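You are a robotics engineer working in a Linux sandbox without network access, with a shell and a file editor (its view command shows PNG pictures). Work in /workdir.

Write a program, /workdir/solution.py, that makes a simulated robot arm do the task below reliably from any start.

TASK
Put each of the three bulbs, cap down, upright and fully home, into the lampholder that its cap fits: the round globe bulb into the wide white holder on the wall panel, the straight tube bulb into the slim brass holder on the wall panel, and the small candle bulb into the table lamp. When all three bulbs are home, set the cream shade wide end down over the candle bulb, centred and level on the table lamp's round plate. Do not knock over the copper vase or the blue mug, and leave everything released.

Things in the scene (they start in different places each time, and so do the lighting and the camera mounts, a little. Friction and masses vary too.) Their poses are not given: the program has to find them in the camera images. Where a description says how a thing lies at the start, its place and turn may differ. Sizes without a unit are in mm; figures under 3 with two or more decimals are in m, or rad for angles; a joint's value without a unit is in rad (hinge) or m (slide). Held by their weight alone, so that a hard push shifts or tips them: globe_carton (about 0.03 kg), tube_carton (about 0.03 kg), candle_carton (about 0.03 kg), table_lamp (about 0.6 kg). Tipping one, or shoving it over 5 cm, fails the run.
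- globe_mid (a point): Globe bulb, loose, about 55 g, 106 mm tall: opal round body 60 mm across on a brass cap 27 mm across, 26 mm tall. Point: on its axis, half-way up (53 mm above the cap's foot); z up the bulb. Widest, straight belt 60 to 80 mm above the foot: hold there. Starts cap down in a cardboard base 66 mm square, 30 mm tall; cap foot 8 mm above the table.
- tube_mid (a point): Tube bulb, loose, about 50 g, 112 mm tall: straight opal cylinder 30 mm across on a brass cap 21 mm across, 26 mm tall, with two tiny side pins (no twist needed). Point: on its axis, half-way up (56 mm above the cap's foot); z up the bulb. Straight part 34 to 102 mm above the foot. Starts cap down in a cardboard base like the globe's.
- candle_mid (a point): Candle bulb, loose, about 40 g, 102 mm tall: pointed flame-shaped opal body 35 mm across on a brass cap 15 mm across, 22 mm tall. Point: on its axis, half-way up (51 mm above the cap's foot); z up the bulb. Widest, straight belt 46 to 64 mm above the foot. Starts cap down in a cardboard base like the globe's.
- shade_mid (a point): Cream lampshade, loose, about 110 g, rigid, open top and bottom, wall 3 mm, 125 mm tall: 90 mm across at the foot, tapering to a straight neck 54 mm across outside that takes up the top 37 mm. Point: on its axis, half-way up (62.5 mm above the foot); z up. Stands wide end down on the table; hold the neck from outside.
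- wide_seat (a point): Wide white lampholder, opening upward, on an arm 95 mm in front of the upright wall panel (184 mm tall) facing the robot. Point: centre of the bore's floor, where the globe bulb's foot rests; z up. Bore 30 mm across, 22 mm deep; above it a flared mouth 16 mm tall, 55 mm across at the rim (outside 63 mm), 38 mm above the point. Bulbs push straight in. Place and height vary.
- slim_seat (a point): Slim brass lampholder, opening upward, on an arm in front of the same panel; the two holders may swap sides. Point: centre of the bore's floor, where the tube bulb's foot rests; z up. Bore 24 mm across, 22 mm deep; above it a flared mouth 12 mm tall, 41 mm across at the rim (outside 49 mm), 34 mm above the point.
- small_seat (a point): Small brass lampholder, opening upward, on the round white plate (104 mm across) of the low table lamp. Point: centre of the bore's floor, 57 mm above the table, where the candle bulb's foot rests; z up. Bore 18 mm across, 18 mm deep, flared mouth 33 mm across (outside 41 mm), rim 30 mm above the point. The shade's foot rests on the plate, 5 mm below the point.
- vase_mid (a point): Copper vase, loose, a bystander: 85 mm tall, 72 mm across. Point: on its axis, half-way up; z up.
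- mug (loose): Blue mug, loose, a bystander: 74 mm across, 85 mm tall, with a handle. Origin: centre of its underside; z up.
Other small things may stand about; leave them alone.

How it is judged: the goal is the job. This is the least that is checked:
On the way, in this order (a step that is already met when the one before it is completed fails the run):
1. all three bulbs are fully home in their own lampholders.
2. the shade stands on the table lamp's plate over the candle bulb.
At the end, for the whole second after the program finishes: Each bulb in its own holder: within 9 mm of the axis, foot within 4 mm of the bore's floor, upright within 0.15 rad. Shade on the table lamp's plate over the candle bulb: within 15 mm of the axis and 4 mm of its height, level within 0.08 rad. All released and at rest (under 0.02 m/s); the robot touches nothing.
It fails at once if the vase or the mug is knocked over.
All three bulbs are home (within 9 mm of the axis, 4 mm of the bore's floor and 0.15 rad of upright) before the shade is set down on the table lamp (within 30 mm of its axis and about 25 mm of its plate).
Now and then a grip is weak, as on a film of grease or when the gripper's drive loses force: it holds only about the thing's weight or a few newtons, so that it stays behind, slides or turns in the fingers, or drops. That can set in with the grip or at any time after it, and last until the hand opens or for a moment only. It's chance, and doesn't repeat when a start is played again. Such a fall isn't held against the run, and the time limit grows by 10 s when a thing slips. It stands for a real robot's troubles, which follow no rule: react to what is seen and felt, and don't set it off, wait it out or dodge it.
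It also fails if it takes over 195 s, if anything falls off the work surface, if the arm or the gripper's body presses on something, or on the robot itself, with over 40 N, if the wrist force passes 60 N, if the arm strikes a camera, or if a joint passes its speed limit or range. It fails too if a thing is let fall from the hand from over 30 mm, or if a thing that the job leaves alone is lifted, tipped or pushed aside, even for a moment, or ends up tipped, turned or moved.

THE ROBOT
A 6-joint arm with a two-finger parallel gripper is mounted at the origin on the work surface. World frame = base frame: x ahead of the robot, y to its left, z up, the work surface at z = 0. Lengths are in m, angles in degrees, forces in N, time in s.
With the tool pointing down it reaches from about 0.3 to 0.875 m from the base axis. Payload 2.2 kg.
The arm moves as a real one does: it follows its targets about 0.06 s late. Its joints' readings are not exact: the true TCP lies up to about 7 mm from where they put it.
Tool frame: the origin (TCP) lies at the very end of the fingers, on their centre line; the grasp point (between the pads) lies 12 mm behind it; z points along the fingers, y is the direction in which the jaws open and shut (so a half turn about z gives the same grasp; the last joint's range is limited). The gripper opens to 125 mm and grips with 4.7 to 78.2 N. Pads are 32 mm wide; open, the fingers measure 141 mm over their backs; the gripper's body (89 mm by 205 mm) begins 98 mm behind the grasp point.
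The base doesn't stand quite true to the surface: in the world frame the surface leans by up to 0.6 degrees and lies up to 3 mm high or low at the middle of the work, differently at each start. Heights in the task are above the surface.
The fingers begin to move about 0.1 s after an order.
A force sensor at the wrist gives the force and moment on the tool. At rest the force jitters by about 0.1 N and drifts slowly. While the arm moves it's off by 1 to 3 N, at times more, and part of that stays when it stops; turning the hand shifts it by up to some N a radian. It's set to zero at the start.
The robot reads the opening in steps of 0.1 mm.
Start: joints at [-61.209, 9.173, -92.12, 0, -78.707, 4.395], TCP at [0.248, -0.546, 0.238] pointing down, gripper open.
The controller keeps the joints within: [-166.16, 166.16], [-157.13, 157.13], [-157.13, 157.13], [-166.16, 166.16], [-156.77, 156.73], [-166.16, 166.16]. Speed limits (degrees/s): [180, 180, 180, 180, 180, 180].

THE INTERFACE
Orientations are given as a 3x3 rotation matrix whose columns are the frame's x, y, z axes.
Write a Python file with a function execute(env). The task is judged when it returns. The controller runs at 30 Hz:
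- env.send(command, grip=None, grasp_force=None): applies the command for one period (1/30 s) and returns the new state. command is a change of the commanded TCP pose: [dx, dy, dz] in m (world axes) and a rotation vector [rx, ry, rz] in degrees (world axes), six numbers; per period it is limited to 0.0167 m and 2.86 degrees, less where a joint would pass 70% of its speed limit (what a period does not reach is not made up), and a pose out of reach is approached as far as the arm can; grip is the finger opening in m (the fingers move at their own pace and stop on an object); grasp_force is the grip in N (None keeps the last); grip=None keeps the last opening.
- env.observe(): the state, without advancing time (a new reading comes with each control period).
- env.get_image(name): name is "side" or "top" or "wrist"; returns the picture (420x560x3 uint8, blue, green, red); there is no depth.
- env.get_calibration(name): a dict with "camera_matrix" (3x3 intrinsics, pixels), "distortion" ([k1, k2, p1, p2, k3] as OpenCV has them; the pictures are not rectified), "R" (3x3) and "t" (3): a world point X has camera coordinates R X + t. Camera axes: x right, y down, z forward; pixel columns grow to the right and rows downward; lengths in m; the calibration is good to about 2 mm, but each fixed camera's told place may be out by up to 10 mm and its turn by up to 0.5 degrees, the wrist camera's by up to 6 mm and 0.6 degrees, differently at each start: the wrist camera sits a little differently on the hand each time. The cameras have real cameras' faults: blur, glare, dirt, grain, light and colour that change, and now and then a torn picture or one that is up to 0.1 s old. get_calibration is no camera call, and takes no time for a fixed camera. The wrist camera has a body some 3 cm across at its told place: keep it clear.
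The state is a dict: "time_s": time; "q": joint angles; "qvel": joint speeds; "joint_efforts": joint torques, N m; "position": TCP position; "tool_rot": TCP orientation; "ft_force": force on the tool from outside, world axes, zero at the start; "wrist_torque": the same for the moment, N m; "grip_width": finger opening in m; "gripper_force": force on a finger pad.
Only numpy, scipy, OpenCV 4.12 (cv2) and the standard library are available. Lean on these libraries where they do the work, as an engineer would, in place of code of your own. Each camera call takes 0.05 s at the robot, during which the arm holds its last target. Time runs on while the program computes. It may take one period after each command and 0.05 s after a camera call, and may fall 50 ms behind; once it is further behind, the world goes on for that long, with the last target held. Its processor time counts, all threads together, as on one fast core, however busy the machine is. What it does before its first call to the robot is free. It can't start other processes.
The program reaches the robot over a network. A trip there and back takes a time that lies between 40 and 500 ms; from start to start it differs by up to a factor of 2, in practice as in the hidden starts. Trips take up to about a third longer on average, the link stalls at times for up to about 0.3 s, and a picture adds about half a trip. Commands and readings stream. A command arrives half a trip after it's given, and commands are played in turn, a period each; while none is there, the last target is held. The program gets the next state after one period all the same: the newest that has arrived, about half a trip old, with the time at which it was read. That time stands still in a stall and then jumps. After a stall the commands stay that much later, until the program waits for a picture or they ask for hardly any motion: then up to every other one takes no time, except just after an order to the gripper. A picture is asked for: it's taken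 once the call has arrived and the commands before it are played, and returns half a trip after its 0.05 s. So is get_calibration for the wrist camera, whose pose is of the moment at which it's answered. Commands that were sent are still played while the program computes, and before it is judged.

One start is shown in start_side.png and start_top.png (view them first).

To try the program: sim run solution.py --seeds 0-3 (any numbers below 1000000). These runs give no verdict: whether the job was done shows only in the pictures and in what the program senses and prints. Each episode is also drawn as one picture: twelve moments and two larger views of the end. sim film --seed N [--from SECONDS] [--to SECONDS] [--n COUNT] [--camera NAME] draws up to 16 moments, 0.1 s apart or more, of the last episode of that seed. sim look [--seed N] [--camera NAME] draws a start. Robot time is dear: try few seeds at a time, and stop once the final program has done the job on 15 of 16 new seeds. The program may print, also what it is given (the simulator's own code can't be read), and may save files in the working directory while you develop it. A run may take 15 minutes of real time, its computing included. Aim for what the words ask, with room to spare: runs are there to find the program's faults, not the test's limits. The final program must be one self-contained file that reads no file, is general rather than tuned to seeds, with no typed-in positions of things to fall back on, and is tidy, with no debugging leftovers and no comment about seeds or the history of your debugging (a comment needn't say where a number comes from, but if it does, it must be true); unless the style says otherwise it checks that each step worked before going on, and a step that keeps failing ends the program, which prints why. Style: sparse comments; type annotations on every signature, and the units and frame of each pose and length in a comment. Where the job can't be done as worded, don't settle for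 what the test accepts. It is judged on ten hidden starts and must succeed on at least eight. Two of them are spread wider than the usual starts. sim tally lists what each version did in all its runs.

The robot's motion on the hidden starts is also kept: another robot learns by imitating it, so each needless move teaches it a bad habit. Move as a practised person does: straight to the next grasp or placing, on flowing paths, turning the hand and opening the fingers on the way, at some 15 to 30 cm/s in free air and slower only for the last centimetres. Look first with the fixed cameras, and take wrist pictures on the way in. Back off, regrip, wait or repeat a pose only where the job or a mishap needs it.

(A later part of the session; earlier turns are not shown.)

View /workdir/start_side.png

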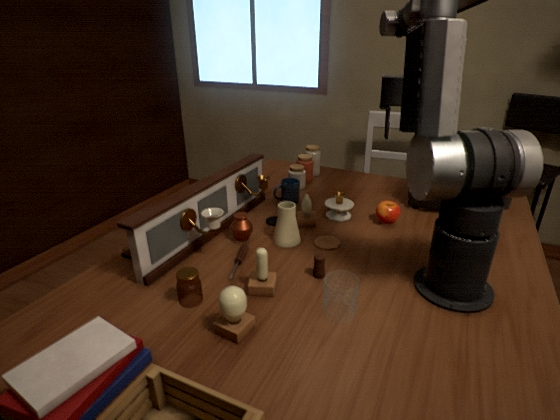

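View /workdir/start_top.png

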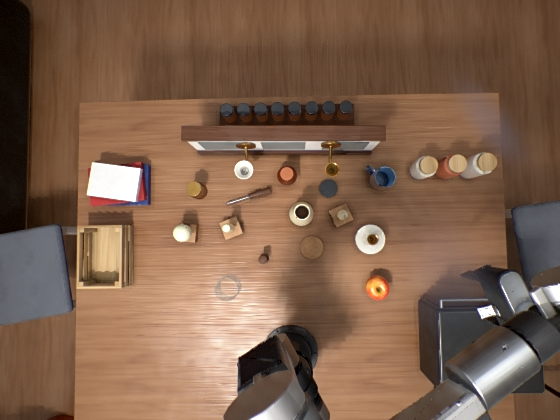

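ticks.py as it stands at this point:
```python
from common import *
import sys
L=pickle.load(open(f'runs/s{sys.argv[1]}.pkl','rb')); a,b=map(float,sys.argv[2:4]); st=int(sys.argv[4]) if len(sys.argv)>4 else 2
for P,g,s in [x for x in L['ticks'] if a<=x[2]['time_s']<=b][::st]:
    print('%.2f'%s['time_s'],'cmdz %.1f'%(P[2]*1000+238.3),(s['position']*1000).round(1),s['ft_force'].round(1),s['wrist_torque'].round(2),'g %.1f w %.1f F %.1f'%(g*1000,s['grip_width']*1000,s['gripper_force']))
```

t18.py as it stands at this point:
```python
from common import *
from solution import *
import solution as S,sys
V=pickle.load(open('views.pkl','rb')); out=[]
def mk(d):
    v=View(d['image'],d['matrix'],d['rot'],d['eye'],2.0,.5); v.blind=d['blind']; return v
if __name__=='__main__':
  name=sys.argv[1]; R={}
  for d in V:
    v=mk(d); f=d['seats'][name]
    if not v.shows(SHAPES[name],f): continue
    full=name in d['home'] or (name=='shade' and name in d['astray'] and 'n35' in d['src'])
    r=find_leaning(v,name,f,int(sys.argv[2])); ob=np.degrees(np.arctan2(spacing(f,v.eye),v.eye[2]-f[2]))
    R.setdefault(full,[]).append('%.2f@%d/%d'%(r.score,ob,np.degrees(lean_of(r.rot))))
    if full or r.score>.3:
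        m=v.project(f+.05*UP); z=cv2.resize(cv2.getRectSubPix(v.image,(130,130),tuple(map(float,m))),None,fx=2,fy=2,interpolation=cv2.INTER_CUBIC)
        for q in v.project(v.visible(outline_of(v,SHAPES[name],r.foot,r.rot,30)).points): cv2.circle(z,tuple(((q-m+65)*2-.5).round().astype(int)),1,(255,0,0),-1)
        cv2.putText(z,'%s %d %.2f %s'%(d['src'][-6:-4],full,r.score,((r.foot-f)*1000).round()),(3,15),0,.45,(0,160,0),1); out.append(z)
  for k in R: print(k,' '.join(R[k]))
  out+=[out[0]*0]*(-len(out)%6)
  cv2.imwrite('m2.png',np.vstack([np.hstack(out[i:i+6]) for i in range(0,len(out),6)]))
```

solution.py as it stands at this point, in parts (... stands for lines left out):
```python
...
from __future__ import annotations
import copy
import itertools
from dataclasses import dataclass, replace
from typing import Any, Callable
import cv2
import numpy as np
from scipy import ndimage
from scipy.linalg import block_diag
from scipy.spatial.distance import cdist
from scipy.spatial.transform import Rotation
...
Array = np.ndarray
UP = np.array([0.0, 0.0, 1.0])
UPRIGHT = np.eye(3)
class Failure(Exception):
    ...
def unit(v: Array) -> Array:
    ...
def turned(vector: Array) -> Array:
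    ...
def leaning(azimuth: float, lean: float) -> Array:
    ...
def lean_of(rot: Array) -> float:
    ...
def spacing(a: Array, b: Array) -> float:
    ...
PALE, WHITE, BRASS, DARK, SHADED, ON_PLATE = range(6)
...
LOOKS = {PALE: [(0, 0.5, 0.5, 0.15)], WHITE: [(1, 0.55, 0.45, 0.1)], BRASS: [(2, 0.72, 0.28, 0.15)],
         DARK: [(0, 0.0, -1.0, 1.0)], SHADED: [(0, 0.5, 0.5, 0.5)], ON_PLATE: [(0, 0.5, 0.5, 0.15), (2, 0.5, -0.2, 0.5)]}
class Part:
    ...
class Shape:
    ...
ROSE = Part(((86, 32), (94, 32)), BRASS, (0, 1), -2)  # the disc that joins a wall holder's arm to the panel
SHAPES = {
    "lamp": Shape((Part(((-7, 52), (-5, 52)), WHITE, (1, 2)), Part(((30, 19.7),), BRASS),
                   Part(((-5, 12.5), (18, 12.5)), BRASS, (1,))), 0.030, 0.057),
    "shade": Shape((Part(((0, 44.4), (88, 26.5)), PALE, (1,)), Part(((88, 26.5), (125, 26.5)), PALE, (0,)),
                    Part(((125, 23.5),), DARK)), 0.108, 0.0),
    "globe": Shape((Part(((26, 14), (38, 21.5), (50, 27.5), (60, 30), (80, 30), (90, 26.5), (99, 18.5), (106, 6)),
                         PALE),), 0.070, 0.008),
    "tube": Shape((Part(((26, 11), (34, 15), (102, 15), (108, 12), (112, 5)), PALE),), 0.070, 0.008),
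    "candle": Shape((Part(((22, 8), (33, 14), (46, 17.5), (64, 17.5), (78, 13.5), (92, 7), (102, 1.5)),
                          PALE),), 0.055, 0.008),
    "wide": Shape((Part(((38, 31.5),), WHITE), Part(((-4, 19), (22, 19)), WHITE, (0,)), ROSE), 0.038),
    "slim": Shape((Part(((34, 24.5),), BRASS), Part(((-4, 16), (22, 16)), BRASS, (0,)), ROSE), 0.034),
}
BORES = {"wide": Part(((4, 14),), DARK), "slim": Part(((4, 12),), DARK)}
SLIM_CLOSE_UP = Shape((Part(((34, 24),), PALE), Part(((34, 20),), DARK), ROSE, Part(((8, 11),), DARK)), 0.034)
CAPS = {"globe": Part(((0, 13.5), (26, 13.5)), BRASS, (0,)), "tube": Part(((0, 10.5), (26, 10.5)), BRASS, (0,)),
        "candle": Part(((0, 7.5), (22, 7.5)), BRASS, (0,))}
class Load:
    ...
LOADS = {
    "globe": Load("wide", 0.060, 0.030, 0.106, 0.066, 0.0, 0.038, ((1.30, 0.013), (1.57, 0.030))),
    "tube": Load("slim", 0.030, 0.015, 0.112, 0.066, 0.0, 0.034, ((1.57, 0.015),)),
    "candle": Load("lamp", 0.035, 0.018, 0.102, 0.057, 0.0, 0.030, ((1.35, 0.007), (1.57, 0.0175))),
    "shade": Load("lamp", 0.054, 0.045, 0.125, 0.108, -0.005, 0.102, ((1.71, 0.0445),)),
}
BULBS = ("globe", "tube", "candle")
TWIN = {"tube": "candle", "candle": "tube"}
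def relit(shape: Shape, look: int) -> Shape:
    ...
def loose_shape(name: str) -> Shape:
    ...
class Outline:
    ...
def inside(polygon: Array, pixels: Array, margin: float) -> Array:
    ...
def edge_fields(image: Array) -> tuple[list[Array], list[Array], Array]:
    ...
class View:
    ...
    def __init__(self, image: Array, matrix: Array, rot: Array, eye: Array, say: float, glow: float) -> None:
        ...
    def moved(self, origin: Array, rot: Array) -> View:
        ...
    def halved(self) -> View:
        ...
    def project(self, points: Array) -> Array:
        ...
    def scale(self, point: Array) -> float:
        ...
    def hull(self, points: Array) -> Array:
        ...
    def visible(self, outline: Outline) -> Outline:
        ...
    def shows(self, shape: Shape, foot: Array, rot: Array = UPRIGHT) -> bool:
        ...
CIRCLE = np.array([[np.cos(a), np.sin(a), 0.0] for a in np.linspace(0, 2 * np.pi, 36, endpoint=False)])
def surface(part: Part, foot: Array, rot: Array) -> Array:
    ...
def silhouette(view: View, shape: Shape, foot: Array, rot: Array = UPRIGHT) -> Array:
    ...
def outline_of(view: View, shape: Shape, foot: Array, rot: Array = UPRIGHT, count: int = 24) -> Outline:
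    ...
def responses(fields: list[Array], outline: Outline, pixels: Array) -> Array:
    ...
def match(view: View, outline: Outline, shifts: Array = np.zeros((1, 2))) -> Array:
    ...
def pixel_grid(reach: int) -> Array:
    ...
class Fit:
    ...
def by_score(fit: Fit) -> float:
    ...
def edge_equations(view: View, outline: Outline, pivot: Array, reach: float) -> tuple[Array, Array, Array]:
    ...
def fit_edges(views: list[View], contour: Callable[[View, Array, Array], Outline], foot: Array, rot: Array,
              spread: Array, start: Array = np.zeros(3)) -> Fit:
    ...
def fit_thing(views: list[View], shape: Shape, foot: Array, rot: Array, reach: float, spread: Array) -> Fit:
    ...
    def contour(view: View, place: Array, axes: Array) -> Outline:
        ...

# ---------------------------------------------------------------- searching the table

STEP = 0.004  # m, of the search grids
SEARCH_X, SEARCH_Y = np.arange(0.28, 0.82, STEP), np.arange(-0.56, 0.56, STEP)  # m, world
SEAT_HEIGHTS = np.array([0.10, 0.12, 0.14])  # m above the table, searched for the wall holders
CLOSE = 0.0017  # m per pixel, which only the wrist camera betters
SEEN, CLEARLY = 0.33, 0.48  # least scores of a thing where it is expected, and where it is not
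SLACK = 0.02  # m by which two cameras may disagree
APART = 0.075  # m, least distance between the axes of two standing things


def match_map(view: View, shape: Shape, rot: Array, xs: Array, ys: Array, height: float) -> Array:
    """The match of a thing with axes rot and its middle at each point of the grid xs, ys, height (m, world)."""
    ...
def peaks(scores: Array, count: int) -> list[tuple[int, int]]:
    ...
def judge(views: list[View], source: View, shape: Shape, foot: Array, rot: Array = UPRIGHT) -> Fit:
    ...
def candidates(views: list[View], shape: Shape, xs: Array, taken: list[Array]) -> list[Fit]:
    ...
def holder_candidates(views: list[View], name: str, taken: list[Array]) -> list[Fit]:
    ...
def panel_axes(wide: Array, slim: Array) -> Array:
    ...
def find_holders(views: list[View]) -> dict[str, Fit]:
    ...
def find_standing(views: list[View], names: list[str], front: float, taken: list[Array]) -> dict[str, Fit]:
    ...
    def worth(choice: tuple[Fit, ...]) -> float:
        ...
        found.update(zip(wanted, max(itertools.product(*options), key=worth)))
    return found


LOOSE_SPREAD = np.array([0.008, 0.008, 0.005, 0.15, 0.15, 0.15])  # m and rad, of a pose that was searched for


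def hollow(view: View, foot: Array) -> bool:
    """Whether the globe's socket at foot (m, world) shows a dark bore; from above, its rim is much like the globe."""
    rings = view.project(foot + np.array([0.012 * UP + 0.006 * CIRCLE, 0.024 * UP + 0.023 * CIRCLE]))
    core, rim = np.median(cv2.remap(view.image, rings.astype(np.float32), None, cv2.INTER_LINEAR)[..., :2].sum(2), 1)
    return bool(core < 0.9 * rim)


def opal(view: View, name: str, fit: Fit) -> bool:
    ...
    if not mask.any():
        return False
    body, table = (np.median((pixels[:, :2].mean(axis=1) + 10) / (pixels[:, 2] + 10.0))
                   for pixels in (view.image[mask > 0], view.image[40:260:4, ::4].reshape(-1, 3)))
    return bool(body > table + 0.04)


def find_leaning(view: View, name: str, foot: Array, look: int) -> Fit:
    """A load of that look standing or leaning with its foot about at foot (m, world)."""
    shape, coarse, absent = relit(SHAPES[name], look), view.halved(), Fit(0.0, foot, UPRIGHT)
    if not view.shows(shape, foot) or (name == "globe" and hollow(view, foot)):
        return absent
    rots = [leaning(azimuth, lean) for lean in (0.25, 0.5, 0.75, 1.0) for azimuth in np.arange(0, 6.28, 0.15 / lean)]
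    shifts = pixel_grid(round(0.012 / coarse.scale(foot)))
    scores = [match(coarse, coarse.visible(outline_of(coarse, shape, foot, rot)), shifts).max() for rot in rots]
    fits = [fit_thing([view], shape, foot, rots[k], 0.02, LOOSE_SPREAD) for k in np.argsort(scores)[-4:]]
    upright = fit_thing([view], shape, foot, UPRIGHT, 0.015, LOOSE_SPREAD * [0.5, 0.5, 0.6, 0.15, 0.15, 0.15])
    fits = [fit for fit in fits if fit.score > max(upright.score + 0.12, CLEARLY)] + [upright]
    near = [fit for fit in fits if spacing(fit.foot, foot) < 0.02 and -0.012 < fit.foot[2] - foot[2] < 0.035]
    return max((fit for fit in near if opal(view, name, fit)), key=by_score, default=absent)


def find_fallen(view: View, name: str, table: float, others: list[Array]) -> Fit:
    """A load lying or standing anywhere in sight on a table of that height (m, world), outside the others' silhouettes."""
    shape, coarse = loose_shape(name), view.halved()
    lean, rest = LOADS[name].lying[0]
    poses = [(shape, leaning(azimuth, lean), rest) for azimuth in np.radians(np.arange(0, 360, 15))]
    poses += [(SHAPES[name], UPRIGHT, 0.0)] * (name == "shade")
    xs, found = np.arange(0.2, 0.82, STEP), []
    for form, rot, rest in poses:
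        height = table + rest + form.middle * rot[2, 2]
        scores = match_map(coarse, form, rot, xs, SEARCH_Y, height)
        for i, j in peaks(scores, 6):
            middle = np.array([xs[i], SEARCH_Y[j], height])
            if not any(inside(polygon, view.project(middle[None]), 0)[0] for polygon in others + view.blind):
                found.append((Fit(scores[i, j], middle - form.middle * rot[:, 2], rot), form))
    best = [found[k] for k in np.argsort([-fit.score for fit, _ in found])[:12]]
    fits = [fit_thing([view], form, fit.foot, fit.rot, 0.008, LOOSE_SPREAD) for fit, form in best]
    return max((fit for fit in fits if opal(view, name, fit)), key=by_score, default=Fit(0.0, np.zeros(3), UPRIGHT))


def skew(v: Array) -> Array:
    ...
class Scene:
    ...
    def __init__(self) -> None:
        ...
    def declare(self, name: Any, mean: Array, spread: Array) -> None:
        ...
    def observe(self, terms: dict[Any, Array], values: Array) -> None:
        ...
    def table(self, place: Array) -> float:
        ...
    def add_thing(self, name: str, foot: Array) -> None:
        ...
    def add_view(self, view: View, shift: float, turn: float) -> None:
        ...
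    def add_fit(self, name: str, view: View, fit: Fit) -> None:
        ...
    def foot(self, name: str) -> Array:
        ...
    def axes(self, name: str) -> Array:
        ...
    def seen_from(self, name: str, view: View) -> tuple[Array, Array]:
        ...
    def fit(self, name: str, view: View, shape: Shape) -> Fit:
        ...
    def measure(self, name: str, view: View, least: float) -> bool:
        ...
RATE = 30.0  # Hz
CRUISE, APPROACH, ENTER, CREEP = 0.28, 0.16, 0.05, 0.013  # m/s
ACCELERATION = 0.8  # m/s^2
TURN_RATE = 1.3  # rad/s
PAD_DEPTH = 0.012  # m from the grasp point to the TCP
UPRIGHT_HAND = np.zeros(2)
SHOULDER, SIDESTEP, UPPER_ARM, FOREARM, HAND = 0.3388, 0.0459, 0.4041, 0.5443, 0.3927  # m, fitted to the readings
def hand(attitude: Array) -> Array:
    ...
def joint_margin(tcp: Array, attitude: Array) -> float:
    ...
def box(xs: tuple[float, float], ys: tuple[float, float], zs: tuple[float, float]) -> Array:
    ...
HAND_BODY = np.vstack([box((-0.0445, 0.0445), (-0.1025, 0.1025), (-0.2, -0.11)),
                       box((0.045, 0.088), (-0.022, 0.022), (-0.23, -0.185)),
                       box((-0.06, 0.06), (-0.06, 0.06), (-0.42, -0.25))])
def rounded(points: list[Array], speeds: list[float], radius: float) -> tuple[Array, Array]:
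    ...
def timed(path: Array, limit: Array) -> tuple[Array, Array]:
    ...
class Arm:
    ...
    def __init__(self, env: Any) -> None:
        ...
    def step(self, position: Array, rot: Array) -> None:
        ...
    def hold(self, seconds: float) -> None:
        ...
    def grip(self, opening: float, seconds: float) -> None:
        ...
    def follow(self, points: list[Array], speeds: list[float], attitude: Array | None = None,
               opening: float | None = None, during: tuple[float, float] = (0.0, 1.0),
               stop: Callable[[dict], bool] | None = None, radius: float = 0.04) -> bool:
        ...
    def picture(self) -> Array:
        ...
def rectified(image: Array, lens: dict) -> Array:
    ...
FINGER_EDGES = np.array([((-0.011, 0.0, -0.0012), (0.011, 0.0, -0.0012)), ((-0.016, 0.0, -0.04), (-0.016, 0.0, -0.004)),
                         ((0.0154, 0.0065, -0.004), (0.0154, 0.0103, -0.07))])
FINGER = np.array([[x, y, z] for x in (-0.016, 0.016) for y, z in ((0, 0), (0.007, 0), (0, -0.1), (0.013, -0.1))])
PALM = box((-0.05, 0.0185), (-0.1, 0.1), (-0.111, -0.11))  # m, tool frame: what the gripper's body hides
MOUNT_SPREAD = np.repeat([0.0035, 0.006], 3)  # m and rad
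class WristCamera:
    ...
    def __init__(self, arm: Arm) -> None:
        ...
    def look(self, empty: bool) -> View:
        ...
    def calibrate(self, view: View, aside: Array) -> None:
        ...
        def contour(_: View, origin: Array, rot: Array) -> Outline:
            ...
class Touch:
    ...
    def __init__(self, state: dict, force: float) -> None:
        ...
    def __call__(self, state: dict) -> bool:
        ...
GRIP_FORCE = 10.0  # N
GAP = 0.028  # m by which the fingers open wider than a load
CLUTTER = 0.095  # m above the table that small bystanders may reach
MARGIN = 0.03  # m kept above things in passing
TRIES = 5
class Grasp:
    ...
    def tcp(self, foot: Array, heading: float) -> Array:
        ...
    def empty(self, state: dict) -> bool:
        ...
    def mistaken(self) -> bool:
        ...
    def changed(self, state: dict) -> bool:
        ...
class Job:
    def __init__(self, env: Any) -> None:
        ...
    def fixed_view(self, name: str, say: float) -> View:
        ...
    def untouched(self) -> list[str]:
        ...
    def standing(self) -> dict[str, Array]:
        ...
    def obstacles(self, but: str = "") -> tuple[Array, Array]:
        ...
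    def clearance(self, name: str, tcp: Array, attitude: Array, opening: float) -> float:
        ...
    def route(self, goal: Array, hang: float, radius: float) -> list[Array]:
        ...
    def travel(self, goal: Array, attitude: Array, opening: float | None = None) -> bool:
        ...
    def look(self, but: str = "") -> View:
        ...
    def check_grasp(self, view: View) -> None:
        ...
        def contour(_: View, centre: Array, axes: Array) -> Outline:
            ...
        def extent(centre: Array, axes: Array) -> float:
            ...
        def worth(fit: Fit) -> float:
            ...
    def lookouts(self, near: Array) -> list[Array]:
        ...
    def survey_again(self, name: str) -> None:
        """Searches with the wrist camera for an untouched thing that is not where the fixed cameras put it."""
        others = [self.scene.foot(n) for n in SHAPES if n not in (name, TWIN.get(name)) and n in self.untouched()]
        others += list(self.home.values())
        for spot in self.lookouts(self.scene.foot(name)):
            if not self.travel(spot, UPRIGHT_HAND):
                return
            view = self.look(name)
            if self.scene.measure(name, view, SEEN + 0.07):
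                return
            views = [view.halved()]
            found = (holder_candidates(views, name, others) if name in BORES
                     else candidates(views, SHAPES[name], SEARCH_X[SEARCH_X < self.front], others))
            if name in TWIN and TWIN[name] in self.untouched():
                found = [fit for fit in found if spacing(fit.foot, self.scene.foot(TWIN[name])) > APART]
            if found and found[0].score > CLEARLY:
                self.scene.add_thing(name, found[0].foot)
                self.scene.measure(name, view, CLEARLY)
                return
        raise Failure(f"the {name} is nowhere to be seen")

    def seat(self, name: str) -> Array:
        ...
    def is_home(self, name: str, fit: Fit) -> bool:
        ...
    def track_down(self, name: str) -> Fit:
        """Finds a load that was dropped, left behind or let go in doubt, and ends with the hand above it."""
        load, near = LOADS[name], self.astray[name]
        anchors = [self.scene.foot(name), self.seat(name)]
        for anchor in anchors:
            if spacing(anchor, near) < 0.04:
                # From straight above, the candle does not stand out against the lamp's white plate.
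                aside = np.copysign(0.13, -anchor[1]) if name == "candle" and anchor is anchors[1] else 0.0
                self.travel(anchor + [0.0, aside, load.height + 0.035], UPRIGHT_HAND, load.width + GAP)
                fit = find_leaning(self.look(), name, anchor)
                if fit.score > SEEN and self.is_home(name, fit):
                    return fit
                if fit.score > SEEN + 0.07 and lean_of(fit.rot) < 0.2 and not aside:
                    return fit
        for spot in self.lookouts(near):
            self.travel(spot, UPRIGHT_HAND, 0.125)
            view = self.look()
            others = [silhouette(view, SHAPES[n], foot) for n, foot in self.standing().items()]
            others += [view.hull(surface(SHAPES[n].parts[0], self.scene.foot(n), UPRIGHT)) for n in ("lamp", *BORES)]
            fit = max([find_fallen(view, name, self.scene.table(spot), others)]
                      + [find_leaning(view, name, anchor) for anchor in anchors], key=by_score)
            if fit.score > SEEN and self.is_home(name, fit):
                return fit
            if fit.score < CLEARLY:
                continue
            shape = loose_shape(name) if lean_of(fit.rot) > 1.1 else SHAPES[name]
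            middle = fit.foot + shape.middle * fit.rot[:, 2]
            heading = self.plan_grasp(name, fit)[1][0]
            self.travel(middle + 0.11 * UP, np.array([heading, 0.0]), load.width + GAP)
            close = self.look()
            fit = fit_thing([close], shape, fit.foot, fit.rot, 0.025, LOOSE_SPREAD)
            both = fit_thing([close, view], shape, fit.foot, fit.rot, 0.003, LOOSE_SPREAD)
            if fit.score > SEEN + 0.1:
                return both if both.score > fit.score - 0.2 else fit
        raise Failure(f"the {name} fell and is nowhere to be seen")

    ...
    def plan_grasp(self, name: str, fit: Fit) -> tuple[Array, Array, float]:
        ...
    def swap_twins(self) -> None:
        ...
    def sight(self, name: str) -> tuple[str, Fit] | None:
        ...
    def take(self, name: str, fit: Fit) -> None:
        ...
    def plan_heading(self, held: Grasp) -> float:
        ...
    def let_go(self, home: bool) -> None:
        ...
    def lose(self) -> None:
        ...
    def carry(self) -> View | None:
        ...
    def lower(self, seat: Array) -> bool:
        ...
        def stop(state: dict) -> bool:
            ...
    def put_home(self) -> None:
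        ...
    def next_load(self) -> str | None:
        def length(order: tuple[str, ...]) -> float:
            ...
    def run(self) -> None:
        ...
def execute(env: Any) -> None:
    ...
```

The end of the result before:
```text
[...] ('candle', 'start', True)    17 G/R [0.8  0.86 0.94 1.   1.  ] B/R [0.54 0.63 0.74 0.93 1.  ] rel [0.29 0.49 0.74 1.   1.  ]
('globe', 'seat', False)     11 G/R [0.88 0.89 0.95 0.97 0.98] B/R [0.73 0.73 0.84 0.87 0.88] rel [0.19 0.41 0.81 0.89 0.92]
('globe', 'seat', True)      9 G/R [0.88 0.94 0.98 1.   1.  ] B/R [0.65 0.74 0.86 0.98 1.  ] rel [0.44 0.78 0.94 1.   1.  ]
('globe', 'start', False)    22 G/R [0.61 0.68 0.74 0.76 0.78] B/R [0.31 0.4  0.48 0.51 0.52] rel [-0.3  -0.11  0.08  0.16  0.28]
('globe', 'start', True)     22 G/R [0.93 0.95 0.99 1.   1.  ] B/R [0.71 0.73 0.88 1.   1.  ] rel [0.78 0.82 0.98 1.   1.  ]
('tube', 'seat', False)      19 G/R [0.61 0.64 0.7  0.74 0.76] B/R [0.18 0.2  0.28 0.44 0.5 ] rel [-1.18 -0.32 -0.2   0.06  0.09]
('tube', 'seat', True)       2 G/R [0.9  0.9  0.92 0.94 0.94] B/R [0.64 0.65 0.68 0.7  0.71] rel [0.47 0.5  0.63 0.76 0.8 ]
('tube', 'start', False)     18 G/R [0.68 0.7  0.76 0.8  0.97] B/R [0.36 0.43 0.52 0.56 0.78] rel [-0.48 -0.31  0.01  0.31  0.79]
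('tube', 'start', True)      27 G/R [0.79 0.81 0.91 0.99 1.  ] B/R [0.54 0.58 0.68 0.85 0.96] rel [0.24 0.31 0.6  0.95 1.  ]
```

```bash
cd /workdir && export OMP_NUM_THREADS=1 OPENBLAS_NUM_THREADS=1; python3 - <<'P'
s=open('solution.py').read()
def rep(a,b):
    global s
    assert s.count(a)==1,(s.count(a),a); s=s.replace(a,b)
a=s.index("def hollow("); b=s.index("def opal(")
s=s[:a]+'''def vacant(view: View, name: str, foot: Array) -> bool:
    """Whether a bulb's socket at foot (m, world) shows its inside; from above, its rim is much like the bulb."""
    def colour(height: float, radius: float) -> Array:
        ring = view.project(foot + height * UP + radius * CIRCLE[None]).astype(np.float32)
        return np.median(cv2.remap(view.image, ring, None, cv2.INTER_LINEAR)[0], axis=0) + 10.0

    if name == "globe":
        return bool(colour(0.012, 0.006)[:2].sum() < 0.9 * colour(0.024, 0.023)[:2].sum())
    _, green, red = colour(0.036, 0.006)
    return bool(green < 0.82 * red)


'''+s[b:]
a=s.index("def find_leaning("); b=s.index("def find_fallen(")
s=s[:a]+'''def find_leaning(view: View, name: str, foot: Array, in_holder: bool) -> Fit:
    """A load standing or leaning with its foot about at foot (m, world): its holder's seat, or where it started."""
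    on_plate = in_holder and LOADS[name].holder == "lamp"
    shape, coarse = relit(SHAPES[name], ON_PLATE if on_plate else PALE), view.halved()
    absent = Fit(0.0, foot, UPRIGHT)
    if not view.shows(shape, foot):
        return absent
    rots = [leaning(azimuth, lean) for lean in (0.25, 0.5, 0.75, 1.0) for azimuth in np.arange(0, 6.28, 0.15 / lean)]
    shifts = pixel_grid(round(0.012 / coarse.scale(foot)))
    scores = [match(coarse, coarse.visible(outline_of(coarse, shape, foot, rot)), shifts).max() for rot in rots]
    fits = [fit_thing([view], shape, foot, rots[k], 0.02, LOOSE_SPREAD) for k in np.argsort(scores)[-4:]]
    upright = fit_thing([view], shape, foot, UPRIGHT, 0.015, LOOSE_SPREAD * [0.5, 0.5, 0.6, 0.15, 0.15, 0.15])
    least = 0.25 if name in BULBS else 0.08
    if in_holder and name in BULBS and vacant(view, name, foot):
        upright, least = absent, 0.5
    fits = [fit for fit in fits if fit.score > max(upright.score + 0.12, CLEARLY) and lean_of(fit.rot) > least]
    near = [fit for fit in fits + [upright]
            if spacing(fit.foot, foot) < 0.02 and -0.012 < fit.foot[2] - foot[2] < 0.035 and opal(view, name, fit)]
    return max(near, key=by_score, default=absent)


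'''+s[b:]
a=s.index("        anchors = [self.scene.foot(name), self.seat(name)]"); b=s.index("        for spot in self.lookouts(near):")
s=s[:a]+'''        anchors = [(self.scene.foot(name), False), (self.seat(name), True)]
        for foot, in_holder in anchors:
            if spacing(foot, near) < 0.04:
                self.travel(foot + (load.height + 0.035) * UP, UPRIGHT_HAND, load.width + GAP)
                fit = find_leaning(self.look(), name, foot, in_holder)
                if (fit.score > SEEN and self.is_home(name, fit)) or (fit.score > SEEN + 0.07 and lean_of(fit.rot) < 0.2):
                    return fit
'''+s[b:]
rep("[find_leaning(view, name, anchor) for anchor in anchors]","[find_leaning(view, name, *anchor) for anchor in anchors]")
open('solution.py','w').write(s)
P
sed -i "s/r=find_leaning(v,name,f,int(sys.argv\[2\]))/r=find_leaning(v,name,f,sys.argv[2]=='seats')/; s/f=d\['seats'\]\[name\]/f=d[sys.argv[2]][name]/; s/full=name in d\['home'\] or.*/full=(name in d['home'] or (name=='shade' and name in d['astray'] and d['src'][-6:-4] in '35 40')) if sys.argv[2]=='seats' else name not in d['home']+d['astray']+[d['held']]/" t18.py
for n in globe tube candle shade; do for k in starts seats; do echo == $n $k; python3 t18.py $n $k; done; done
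```

View /workdir/m2.png

```text
== globe starts
True 0.64@11/0 0.72@9/0 0.74@11/0 0.69@11/0 0.71@18/0 0.68@19/0 0.69@19/0 0.73@23/0 0.75@10/0 0.67@19/0 0.59@24/0 0.63@11/0 0.77@30/0 0.69@11/0 0.73@32/0 0.75@10/0 0.72@26/0 0.72@26/0 0.72@18/0 0.67@24/0 0.67@11/0 0.75@8/0
False 0.20@36/0 0.00@32/0 0.00@25/0 0.00@34/0 0.46@18/1 0.49@24/16 0.11@25/0 0.00@27/0 0.00@29/0 0.00@31/0 0.48@21/19 0.05@22/0 0.00@21/0 0.00@21/0 0.00@21/0 0.51@12/1 0.00@31/0 0.54@10/0 0.00@25/0 0.00@28/0 0.00@34/0 0.00@28/0
== globe seats
False 0.00@1/0 0.00@7/0 0.00@0/0 0.00@7/0 0.00@1/0 0.00@8/0 0.00@7/0 0.00@8/0 0.00@5/0 0.00@11/0 0.00@0/0
True 0.00@30/0 0.48@16/0 0.71@19/0 0.58@11/0 0.60@9/0 0.00@24/0 0.44@28/0 0.47@25/0 0.50@25/0
== tube starts
True 0.48@26/0 0.65@10/0 0.58@9/0 0.44@9/0 0.49@14/0 0.67@11/1 0.39@10/0 0.72@10/0 0.57@11/0 0.72@11/0 0.70@9/0 0.09@10/0 0.09@10/0 0.06@8/0 0.71@26/0 0.44@11/0 0.50@34/58 0.51@9/0 0.81@37/1 0.75@20/0 0.75@26/0 0.47@15/0 0.58@7/0 0.11@33/0 0.56@4/0 0.66@4/1 0.59@10/0
False 0.00@31/0 0.26@8/0 0.22@5/1 0.00@38/0 0.09@19/0 0.19@9/0 0.00@28/0 0.00@28/0 -0.01@20/0 0.00@31/0 0.00@32/0 -0.01@20/0 0.00@33/0 0.00@27/0 0.05@32/0 0.00@28/0 0.00@26/0 0.04@22/0 0.00@23/0 0.21@14/1 0.21@19/1 0.00@25/0 0.00@24/0 0.00@32/0
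== tube seats
False 0.00@1/0 0.00@28/0 0.00@3/0 0.00@2/0 0.71@11/1 0.00@0/0 0.00@5/0 0.71@10/1 0.00@1/0 0.00@6/0 0.72@11/0 0.00@9/0 0.00@25/0 0.00@25/0 0.00@6/0 0.00@13/0 0.00@52/0 0.00@21/0 0.00@28/0 0.00@12/0 0.00@15/0 0.00@1/0 0.00@2/0 0.00@19/0 0.00@11/0 0.00@14/0 0.00@23/0
True 0.70@29/0 0.68@15/0
== candle starts
True 0.68@10/0 0.44@10/0 0.63@11/1 0.38@19/0 0.24@26/0 0.44@11/0 0.59@11/0 0.57@11/0 0.72@24/0 0.59@11/0 0.63@30/53 0.75@10/1 0.55@39/0 0.38@11/0 0.75@13/0 0.76@17/0 0.59@10/0
False 0.00@26/0 0.00@33/0 0.10@17/0 0.14@18/0 0.25@19/0 0.14@27/0 0.27@21/1 0.18@24/0 0.21@22/0 0.53@10/0 0.55@10/0 0.24@19/0 0.28@27/0 0.14@26/0 0.12@28/1 0.26@24/0 0.20@21/0 0.20@19/0 0.00@28/0 0.12@21/0 0.00@31/0 0.00@30/0 0.00@31/0 0.32@8/1 0.31@4/1 0.00@31/0
== candle seats
False 0.00@8/0 0.00@10/0 0.00@11/0 0.00@12/0 0.00@10/0 0.00@35/0 0.00@8/0 0.00@11/0 0.00@9/0 0.00@15/0 0.00@15/0 0.00@10/0 0.00@11/0 0.00@32/0
True 0.65@29/1 0.64@12/0 0.55@11/0 0.76@31/1 0.72@12/0 0.46@10/0 0.58@12/0 0.68@13/17 0.68@30/0 0.55@14/0 0.55@12/0 0.64@12/0 0.65@23/0 0.51@6/0 0.62@34/0 0.57@33/0 0.72@27/0 0.59@34/0 0.66@28/0 0.50@35/0 0.57@10/0
== shade starts
True 0.71@17/0 0.70@10/0 0.70@9/0 0.80@23/1 0.73@10/0 0.57@10/0 0.71@26/1 0.72@25/0 0.72@25/0 0.77@21/1 0.68@10/0 0.45@24/0 0.59@18/0 0.81@23/1 0.59@10/1 0.67@29/0 0.78@14/0 0.64@24/0 0.63@10/0 0.77@9/0 0.69@25/1 0.74@10/0 0.70@17/0 0.73@31/1 0.76@1/1 0.75@13/0 0.61@19/0 0.78@21/0 0.77@19/0 0.76@14/0 0.74@19/0 0.65@14/0 0.68@11/0 0.31@27/0 0.53@20/0 0.72@9/1
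False 0.68@9/0 0.00@23/0 0.00@15/0 0.00@23/0 0.00@25/0 0.00@22/0 0.00@29/0 0.00@11/0 0.00@16/0 0.00@8/0 0.00@16/0
== shade seats
False 0.26@8/0 0.63@12/28 0.24@10/0 0.54@11/28 0.27@11/0 0.65@12/38 0.16@12/0 0.25@10/1 0.65@12/28 0.22@8/1 0.55@13/28 0.26@11/0 0.67@13/39 0.30@9/0 0.67@12/39 0.19@15/1 0.17@15/0 0.32@10/1 0.21@11/0 0.57@12/28 0.24@22/1 0.33@6/1 0.26@27/1 0.20@28/0
True 0.54@10/0 0.56@10/1
```

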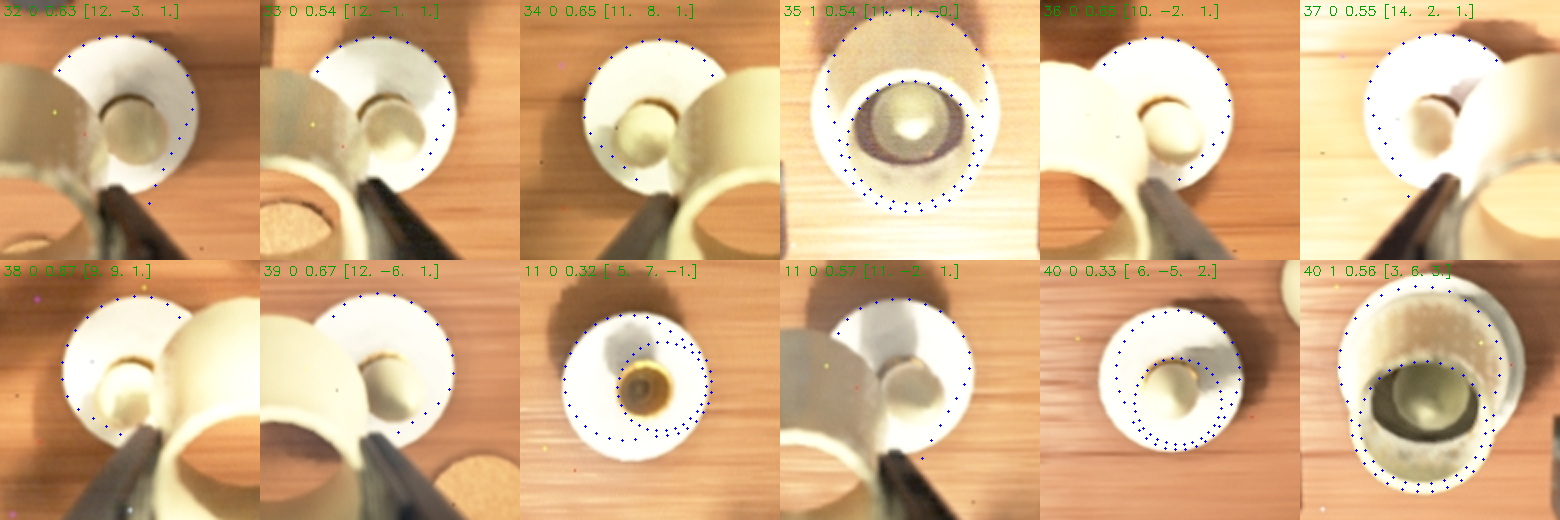

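```bash
cd /workdir && export OMP_NUM_THREADS=1 OPENBLAS_NUM_THREADS=1; cat > t20.py <<'P'
from t18 import *
R={}
for d in V:
    v=mk(d); f=d['seats']['globe']
    if v.shows(SHAPES['globe'],f):
        o=v.visible(outline_of(v,Shape((BORES['wide'],),0),f)); ob=np.degrees(np.arctan2(spacing(f,v.eye),v.eye[2]-f[2]))
        R.setdefault('globe' in d['home'],[]).append('%.2f@%d/%d'%(match(v,o,pixel_grid(4)).max(),ob,vacant(v,'globe',f)))
for k in R: print(k,*R[k])
P
python3 t20.py; python3 t18.py globe starts >/dev/null
```

View /workdir/m2.png

```text
False 0.61@1/1 0.63@7/1 0.67@0/1 0.67@7/1 0.62@1/1 0.58@8/1 0.76@7/1 0.65@8/1 0.78@5/1 0.63@11/1 0.73@0/1
True 0.31@30/1 0.11@16/0 0.11@19/0 -0.06@11/0 -0.05@9/0 0.23@24/1 0.23@28/0 0.22@25/0 0.18@25/0
```

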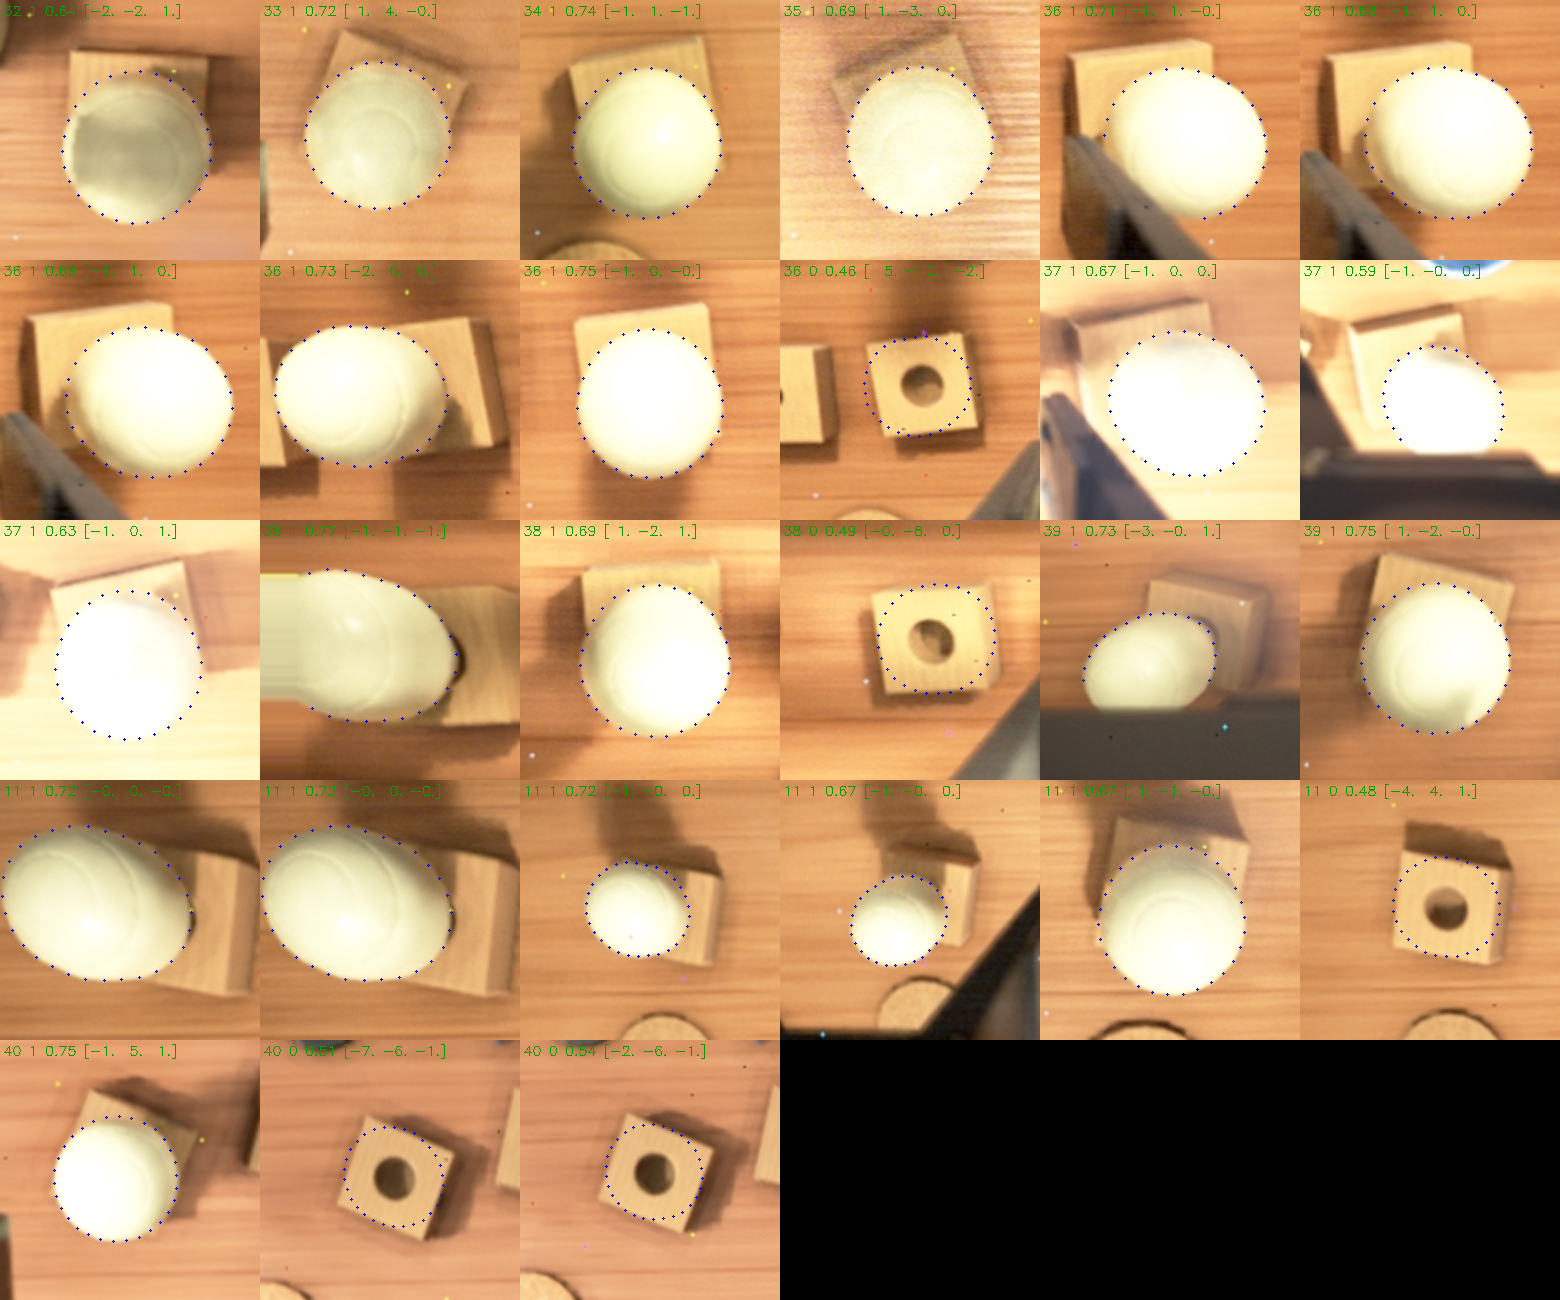

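```bash
cd /workdir && export OMP_NUM_THREADS=1 OPENBLAS_NUM_THREADS=1; python3 - <<'P'
s=open('solution.py').read()
def rep(a,b):
    global s
    assert s.count(a)==1,(s.count(a),a); s=s.replace(a,b)
a=s.index("def vacant("); b=s.index("def opal(")
s=s[:a]+'''def vacant(view: View, name: str, foot: Array) -> bool:
    """Whether a bulb's socket at foot (m, world) shows its inside; from above, its rim is much like the bulb."""
    ring = view.project(foot + 0.036 * UP + 0.006 * CIRCLE[None]).astype(np.float32)
    _, green, red = np.median(cv2.remap(view.image, ring, None, cv2.INTER_LINEAR)[0], axis=0) + 10.0
    bore = view.visible(outline_of(view, Shape((BORES["wide"],), 0.0), foot))
    return bool(green < 0.82 * red or (name == "globe" and match(view, bore, pixel_grid(4)).max() > 0.43))


'''+s[b:]
rep('''    if not view.shows(shape, foot):
        return absent
    rots''','''    if not view.shows(shape, foot) or (name == "globe" and vacant(view, name, foot)):
        return absent
    rots''')
rep('''                if (fit.score > SEEN and self.is_home(name, fit)) or (fit.score > SEEN + 0.07 and lean_of(fit.rot) < 0.2):
''','''                if fit.score > FAIRLY and lean_of(fit.rot) < 0.2:
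''')
rep("            if fit.score > SEEN and self.is_home(name, fit):","            if fit.score > FAIRLY and self.is_home(name, fit):")
rep("self.scene.measure(name, view, SEEN + 0.07)","self.scene.measure(name, view, FAIRLY)")
rep("            if fit.score > SEEN + 0.1:\n","            if fit.score > FAIRLY and opal(close, name, fit):\n")
rep("SEEN, CLEARLY = 0.33, 0.48  # least scores of a thing where it is expected, and where it is not","SEEN, FAIRLY, CLEARLY = 0.33, 0.40, 0.48  # least scores of a thing where it should be, may be and need not be")
open('solution.py','w').write(s)
P
for k in starts seats; do python3 t18.py globe $k; done; python3 ticks.py 40 22 37 6
```

```bash
cd /workdir && sim film --seed 40 --from 22 --to 37 --n 16 --camera side
```

```text
True 0.64@11/0 0.72@9/0 0.74@11/0 0.69@11/0 0.71@18/0 0.68@19/0 0.69@19/0 0.73@23/0 0.75@10/0 0.67@19/0 0.59@24/0 0.63@11/0 0.77@30/0 0.69@11/0 0.73@32/0 0.75@10/0 0.72@26/0 0.72@26/0 0.72@18/0 0.67@24/0 0.67@11/0 0.75@8/0
False 0.00@36/0 0.00@32/0 0.00@25/0 0.00@34/0 0.00@18/0 0.00@24/0 0.00@25/0 0.00@27/0 0.00@29/0 0.00@31/0 0.00@21/0 0.00@22/0 0.00@21/0 0.00@21/0 0.00@21/0 0.00@12/0 0.00@31/0 0.00@10/0 0.00@25/0 0.00@28/0 0.00@34/0 0.00@28/0
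False 0.00@1/0 0.00@7/0 0.00@0/0 0.00@7/0 0.00@1/0 0.00@8/0 0.00@7/0 0.00@8/0 0.00@5/0 0.00@11/0 0.00@0/0
True 0.49@30/0 0.48@16/0 0.71@19/0 0.58@11/0 0.60@9/0 0.58@24/0 0.44@28/0 0.47@25/0 0.50@25/0
22.04 cmdz 130.1 [462.9 -80.2 151.7] [-1. -0.  0.] [ 0.02  0.04 -0.  ] g 63.0 w 66.6 F 0.0
23.10 cmdz 125.5 [465.4 -92.8 130. ] [-0.2  0.1 -0.3] [ 0.05  0.03 -0.01] g 62.2 w 63.0 F 0.0
23.31 cmdz 117.3 [465.3 -92.7 130. ] [-0.3 -0.  -0.4] [0.06 0.04 0.01] g 58.3 w 63.0 F 0.0
23.50 cmdz 109.1 [467.4 -90.9 127.4] [-0.1 -1.8 -0. ] [-0.01 -0.01 -0.01] g 53.8 w 62.8 F 0.0
23.64 cmdz 102.0 [464.8 -83.2 121.7] [-2.   1.4 -0.4] [ 0.32  0.25 -0.01] g 51.8 w 61.0 F 0.0
23.90 cmdz 100.0 [464.9 -72.3 112.7] [-0.4  0.5  0.2] [ 0.48  0.13 -0.01] g 51.8 w 56.1 F 0.0
24.10 cmdz 83.9 [463.6 -62.7 103.7] [-0.7  1.9 -1.3] [ 0.76  0.15 -0.01] g 51.8 w 52.4 F 0.0
24.29 cmdz 65.2 [464.1 -62.8 102.7] [-0.4  0.5 -0.1] [ 0.62  0.14 -0.01] g 51.8 w 51.8 F 0.0
24.48 cmdz 53.0 [464.4 -67.8  90.7] [-0.3  0.2  0.1] [0.61 0.11 0.01] g 51.8 w 51.8 F 0.0
24.71 cmdz 48.1 [465.1 -75.6  70.3] [ 0.1 -0.   0.4] [0.56 0.04 0.01] g 51.8 w 51.8 F 0.0
24.90 cmdz 43.2 [463.6 -81.6  53.8] [-0.1 -0.4 -1.3] [ 0.6   0.15 -0.01] g 51.8 w 51.8 F 0.0
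25.10 cmdz 38.4 [465.9 -82.8  50.2] [-0.  -0.  -0.2] [ 0.58  0.08 -0.01] g 51.8 w 51.8 F 0.0
25.26 cmdz 33.5 [465.6 -84.2  46.1] [-0.4 -0.  -0.1] [ 0.6   0.12 -0.02] g 51.8 w 51.8 F 0.0
25.50 cmdz 28.6 [465.8 -86.5  40. ] [-0.3 -0.2 -0.3] [ 0.6   0.12 -0.01] g 51.8 w 51.8 F 0.0
25.71 cmdz 23.7 [466.  -88.4  34.8] [-0.7 -0.  -0.4] [ 0.61  0.1  -0.01] g 51.8 w 51.8 F 0.0
25.88 cmdz 18.9 [466.2 -89.9  30.8] [-0.2  0.1 -0.1] [ 0.61  0.13 -0.  ] g 51.8 w 51.8 F 0.0
26.09 cmdz 17.1 [466.5 -91.9  25.5] [-0.1 -0.1 -0.2] [0.6 0.1 0. ] g 47.3 w 51.8 F 0.0
26.28 cmdz 17.1 [466.7 -93.6  20.8] [-0.7 -0.1 -0.4] [ 0.62  0.1  -0.  ] g 20.3 w 51.8 F 0.0
26.51 cmdz 17.1 [466.5 -95.   17. ] [-0.4 -0.1 -0.5] [0.6  0.12 0.  ] g 15.8 w 51.8 F 0.0
26.81 cmdz 26.5 [466.7 -95.   17.1] [-0.2  0.2 -0.4] [ 0.63  0.11 -0.  ] g 15.8 w 34.3 F 10.0
27.00 cmdz 52.1 [466.7 -95.   17.1] [-0.4  0.1 -0.4] [ 0.64  0.11 -0.01] g 15.8 w 34.3 F 10.0
27.20 cmdz 78.1 [466.9 -95.1  21.1] [ 1.9  1.  -1.6] [ 0.76 -0.12  0.1 ] g 15.8 w 34.3 F 10.0
27.38 cmdz 104.2 [465.8 -95.8  41. ] [-0.5  0.1 -1. ] [0.65 0.09 0.01] g 15.8 w 34.3 F 10.0
27.57 cmdz 130.2 [466.8 -95.3  68.3] [-0.3 -0.4 -1.6] [ 0.66  0.13 -0.02] g 15.8 w 34.3 F 10.0
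27.77 cmdz 156.3 [466.7 -95.   94. ] [-0.2 -0.5 -1.4] [ 0.66  0.13 -0.01] g 15.8 w 34.3 F 10.0
27.98 cmdz 181.7 [466.6 -94.9 121. ] [ 0.   0.1 -1.2] [0.64 0.15 0.01] g 15.8 w 34.3 F 10.0
28.18 cmdz 200.7 [466.6 -94.9 147. ] [-0.3  0.1 -0.8] [ 0.65  0.12 -0.03] g 15.8 w 34.3 F 10.0
28.39 cmdz 210.4 [466.3 -93.  173.9] [-0.9 -0.3 -1. ] [ 0.6   0.14 -0.01] g 15.8 w 34.3 F 10.0
28.58 cmdz 216.2 [466.6 -80.7 195.6] [-1.2 -0.1 -0.4] [ 0.58  0.07 -0.01] g 15.8 w 34.3 F 10.0
28.78 cmdz 219.2 [466.5 -57.7 208.5] [-0.7 -0.4 -0.6] [ 0.55  0.04 -0.01] g 15.8 w 34.3 F 10.0
28.98 cmdz 219.8 [465.9 -31.7 214.7] [-0.9  1.2 -0.9] [ 0.47 -0.01 -0.01] g 15.8 w 34.3 F 10.0
29.18 cmdz 220.1 [465.6  -5.8 218.5] [ 0.1  0.2 -0.3] [ 0.29 -0.07  0.  ] g 15.8 w 34.3 F 10.0
29.38 cmdz 220.5 [464.8  19.8 220.3] [ 0.4  0.1 -1. ] [ 0.15 -0.07  0.  ] g 15.8 w 34.3 F 10.0
29.55 cmdz 220.9 [464.7  41.3 221.2] [-0.5  0.2 -0.6] [-0.03  0.04 -0.02] g 15.8 w 34.3 F 10.0
29.79 cmdz 221.2 [464.   71.2 221.9] [ 1.  -0.9 -0.7] [-0.22  0.2   0.  ] g 15.8 w 34.3 F 10.0
29.88 cmdz 221.6 [463.7  81.7 222.1] [-0.1 -0.1 -0.2] [-0.2   0.28 -0.01] g 15.8 w 34.3 F 10.0
30.19 cmdz 222.0 [460.8 123.3 222.9] [-1.6  1.5 -1.3] [-0.06  0.51  0.04] g 15.8 w 34.3 F 10.0
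30.38 cmdz 222.3 [466.1 125.  223.4] [ 6.2 -6.7  0.6] [-0.81 -0.1  -0.34] g 15.8 w 34.3 F 10.0
30.59 cmdz 222.7 [462.  152.4 223. ] [-0.3 -0.1 -1.7] [-0.18  0.84  0.02] g 15.8 w 34.3 F 10.0
30.79 cmdz 222.8 [461.6 174.5 223.6] [-1.  -0.1 -0.7] [-0.1   0.99  0.01] g 15.8 w 34.3 F 10.0
31.00 cmdz 213.9 [462.  199.8 225. ] [-1.1 -0.5 -0.4] [-0.02  1.1  -0.04] g 15.8 w 34.3 F 10.0
31.18 cmdz 196.8 [460.2 222.3 222. ] [-1.1 -1.2 -1.4] [ 0.13  1.24 -0.02] g 15.8 w 34.3 F 10.0
31.38 cmdz 192.2 [460.  250.4 221.8] [-0.6  0.7 -0.9] [ 0.29  1.25 -0.  ] g 15.8 w 34.3 F 10.0
32.47 cmdz 190.7 [460.  300.7 192.6] [-0.4  0.1 -0.9] [ 0.44  1.27 -0.01] g 15.8 w 34.3 F 10.0
32.66 cmdz 171.1 [459.8 300.3 192.3] [-0.5  0.  -0.9] [ 0.43  1.26 -0.  ] g 15.8 w 34.3 F 10.0
32.87 cmdz 147.5 [460.  300.7 192.1] [-0.7 -0.4  0.4] [ 0.37  1.15 -0.03] g 15.8 w 34.3 F 10.0
33.04 cmdz 134.8 [459.3 304.8 174.5] [-0.1 -0.3 -0.2] [0.5  1.25 0.03] g 15.8 w 34.3 F 10.0
33.24 cmdz 124.8 [459.1 306.8 152.1] [-0.4  0.4 -0.5] [0.53 1.26 0.06] g 15.8 w 34.3 F 10.0
33.44 cmdz 114.8 [458.7 306.  136.3] [-0.4  0.1 -1. ] [ 0.48  1.31 -0.02] g 15.8 w 34.3 F 10.0
33.67 cmdz 109.6 [459.3 305.9 125.8] [-0.8 -0.6 -0.5] [ 0.4   1.24 -0.11] g 15.8 w 34.3 F 10.0
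33.86 cmdz 107.0 [459.2 305.2 115.9] [-1.  -1.1 -0.9] [ 0.23  1.37 -0.27] g 15.8 w 34.3 F 10.0
34.01 cmdz 104.4 [459.1 305.1 109.7] [-1.2 -0.9 -1.2] [ 0.31  1.4  -0.22] g 15.8 w 34.3 F 10.0
34.26 cmdz 102.2 [460.  305.4 109. ] [-1.8 -1.9  4.8] [-0.27  0.51 -0.44] g 63.0 w 34.3 F 10.0
34.46 cmdz 107.3 [461.  305.3 108.7] [-3.  -2.1 11.1] [-0.82 -0.56 -0.59] g 63.0 w 34.3 F 10.0
34.56 cmdz 108.2 [461.5 305.3 108.5] [-3.  -2.2 13.2] [-0.97 -1.11 -0.6 ] g 63.0 w 34.3 F 10.0
34.84 cmdz 116.2 [458.9 305.4 102.2] [-0.9 -3.1 -1. ] [ 0.23  1.18 -0.3 ] g 63.0 w 54.8 F 0.0
35.07 cmdz 127.8 [459.3 305.3 107. ] [-0.8 -0.  -0.3] [ 0.43  1.17 -0.03] g 63.0 w 62.9 F 0.0
35.25 cmdz 135.4 [459.3 305.  107.6] [-0.7  0.3 -0.8] [0.49 1.19 0.  ] g 63.0 w 63.0 F 0.0
35.47 cmdz 143.0 [459.3 304.3 120.7] [-0.3  0.2 -1. ] [0.49 1.18 0.02] g 63.0 w 63.0 F 0.0
35.66 cmdz 150.6 [457.7 293.3 130.8] [-0.8 -0.1 -1.4] [ 0.44  1.24 -0.04] g 63.0 w 63.0 F 0.0
35.83 cmdz 158.2 [456.7 280.6 137.8] [-0.6  0.9 -0.1] [ 0.42  1.13 -0.01] g 63.0 w 63.0 F 0.0
36.02 cmdz 165.8 [455.4 266.7 145.3] [-0.3  0.4 -0.3] [0.41 0.92 0.08] g 63.0 w 63.0 F 0.1
36.25 cmdz 173.4 [452.7 248.9 152.3] [-0.5 -0.5  0.1] [ 0.19  0.8  -0.02] g 63.0 w 63.0 F 0.0
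36.44 cmdz 180.9 [451.7 236.3 159.9] [-0.3 -0.7 -0.3] [ 0.1   0.63 -0.02] g 63.0 w 63.0 F 0.0
36.64 cmdz 188.5 [450.9 222.6 167.9] [-0.6 -0.7  0. ] [ 0.07  0.4  -0.  ] g 63.0 w 63.0 F 0.0
36.86 cmdz 191.1 [450.  207.5 175.6] [-0.3 -0.2 -0.5] [ 0.04  0.19 -0.  ] g 63.0 w 63.0 F 0.0
```

```text
picture: /workdir/pics/part_0_40.png
```

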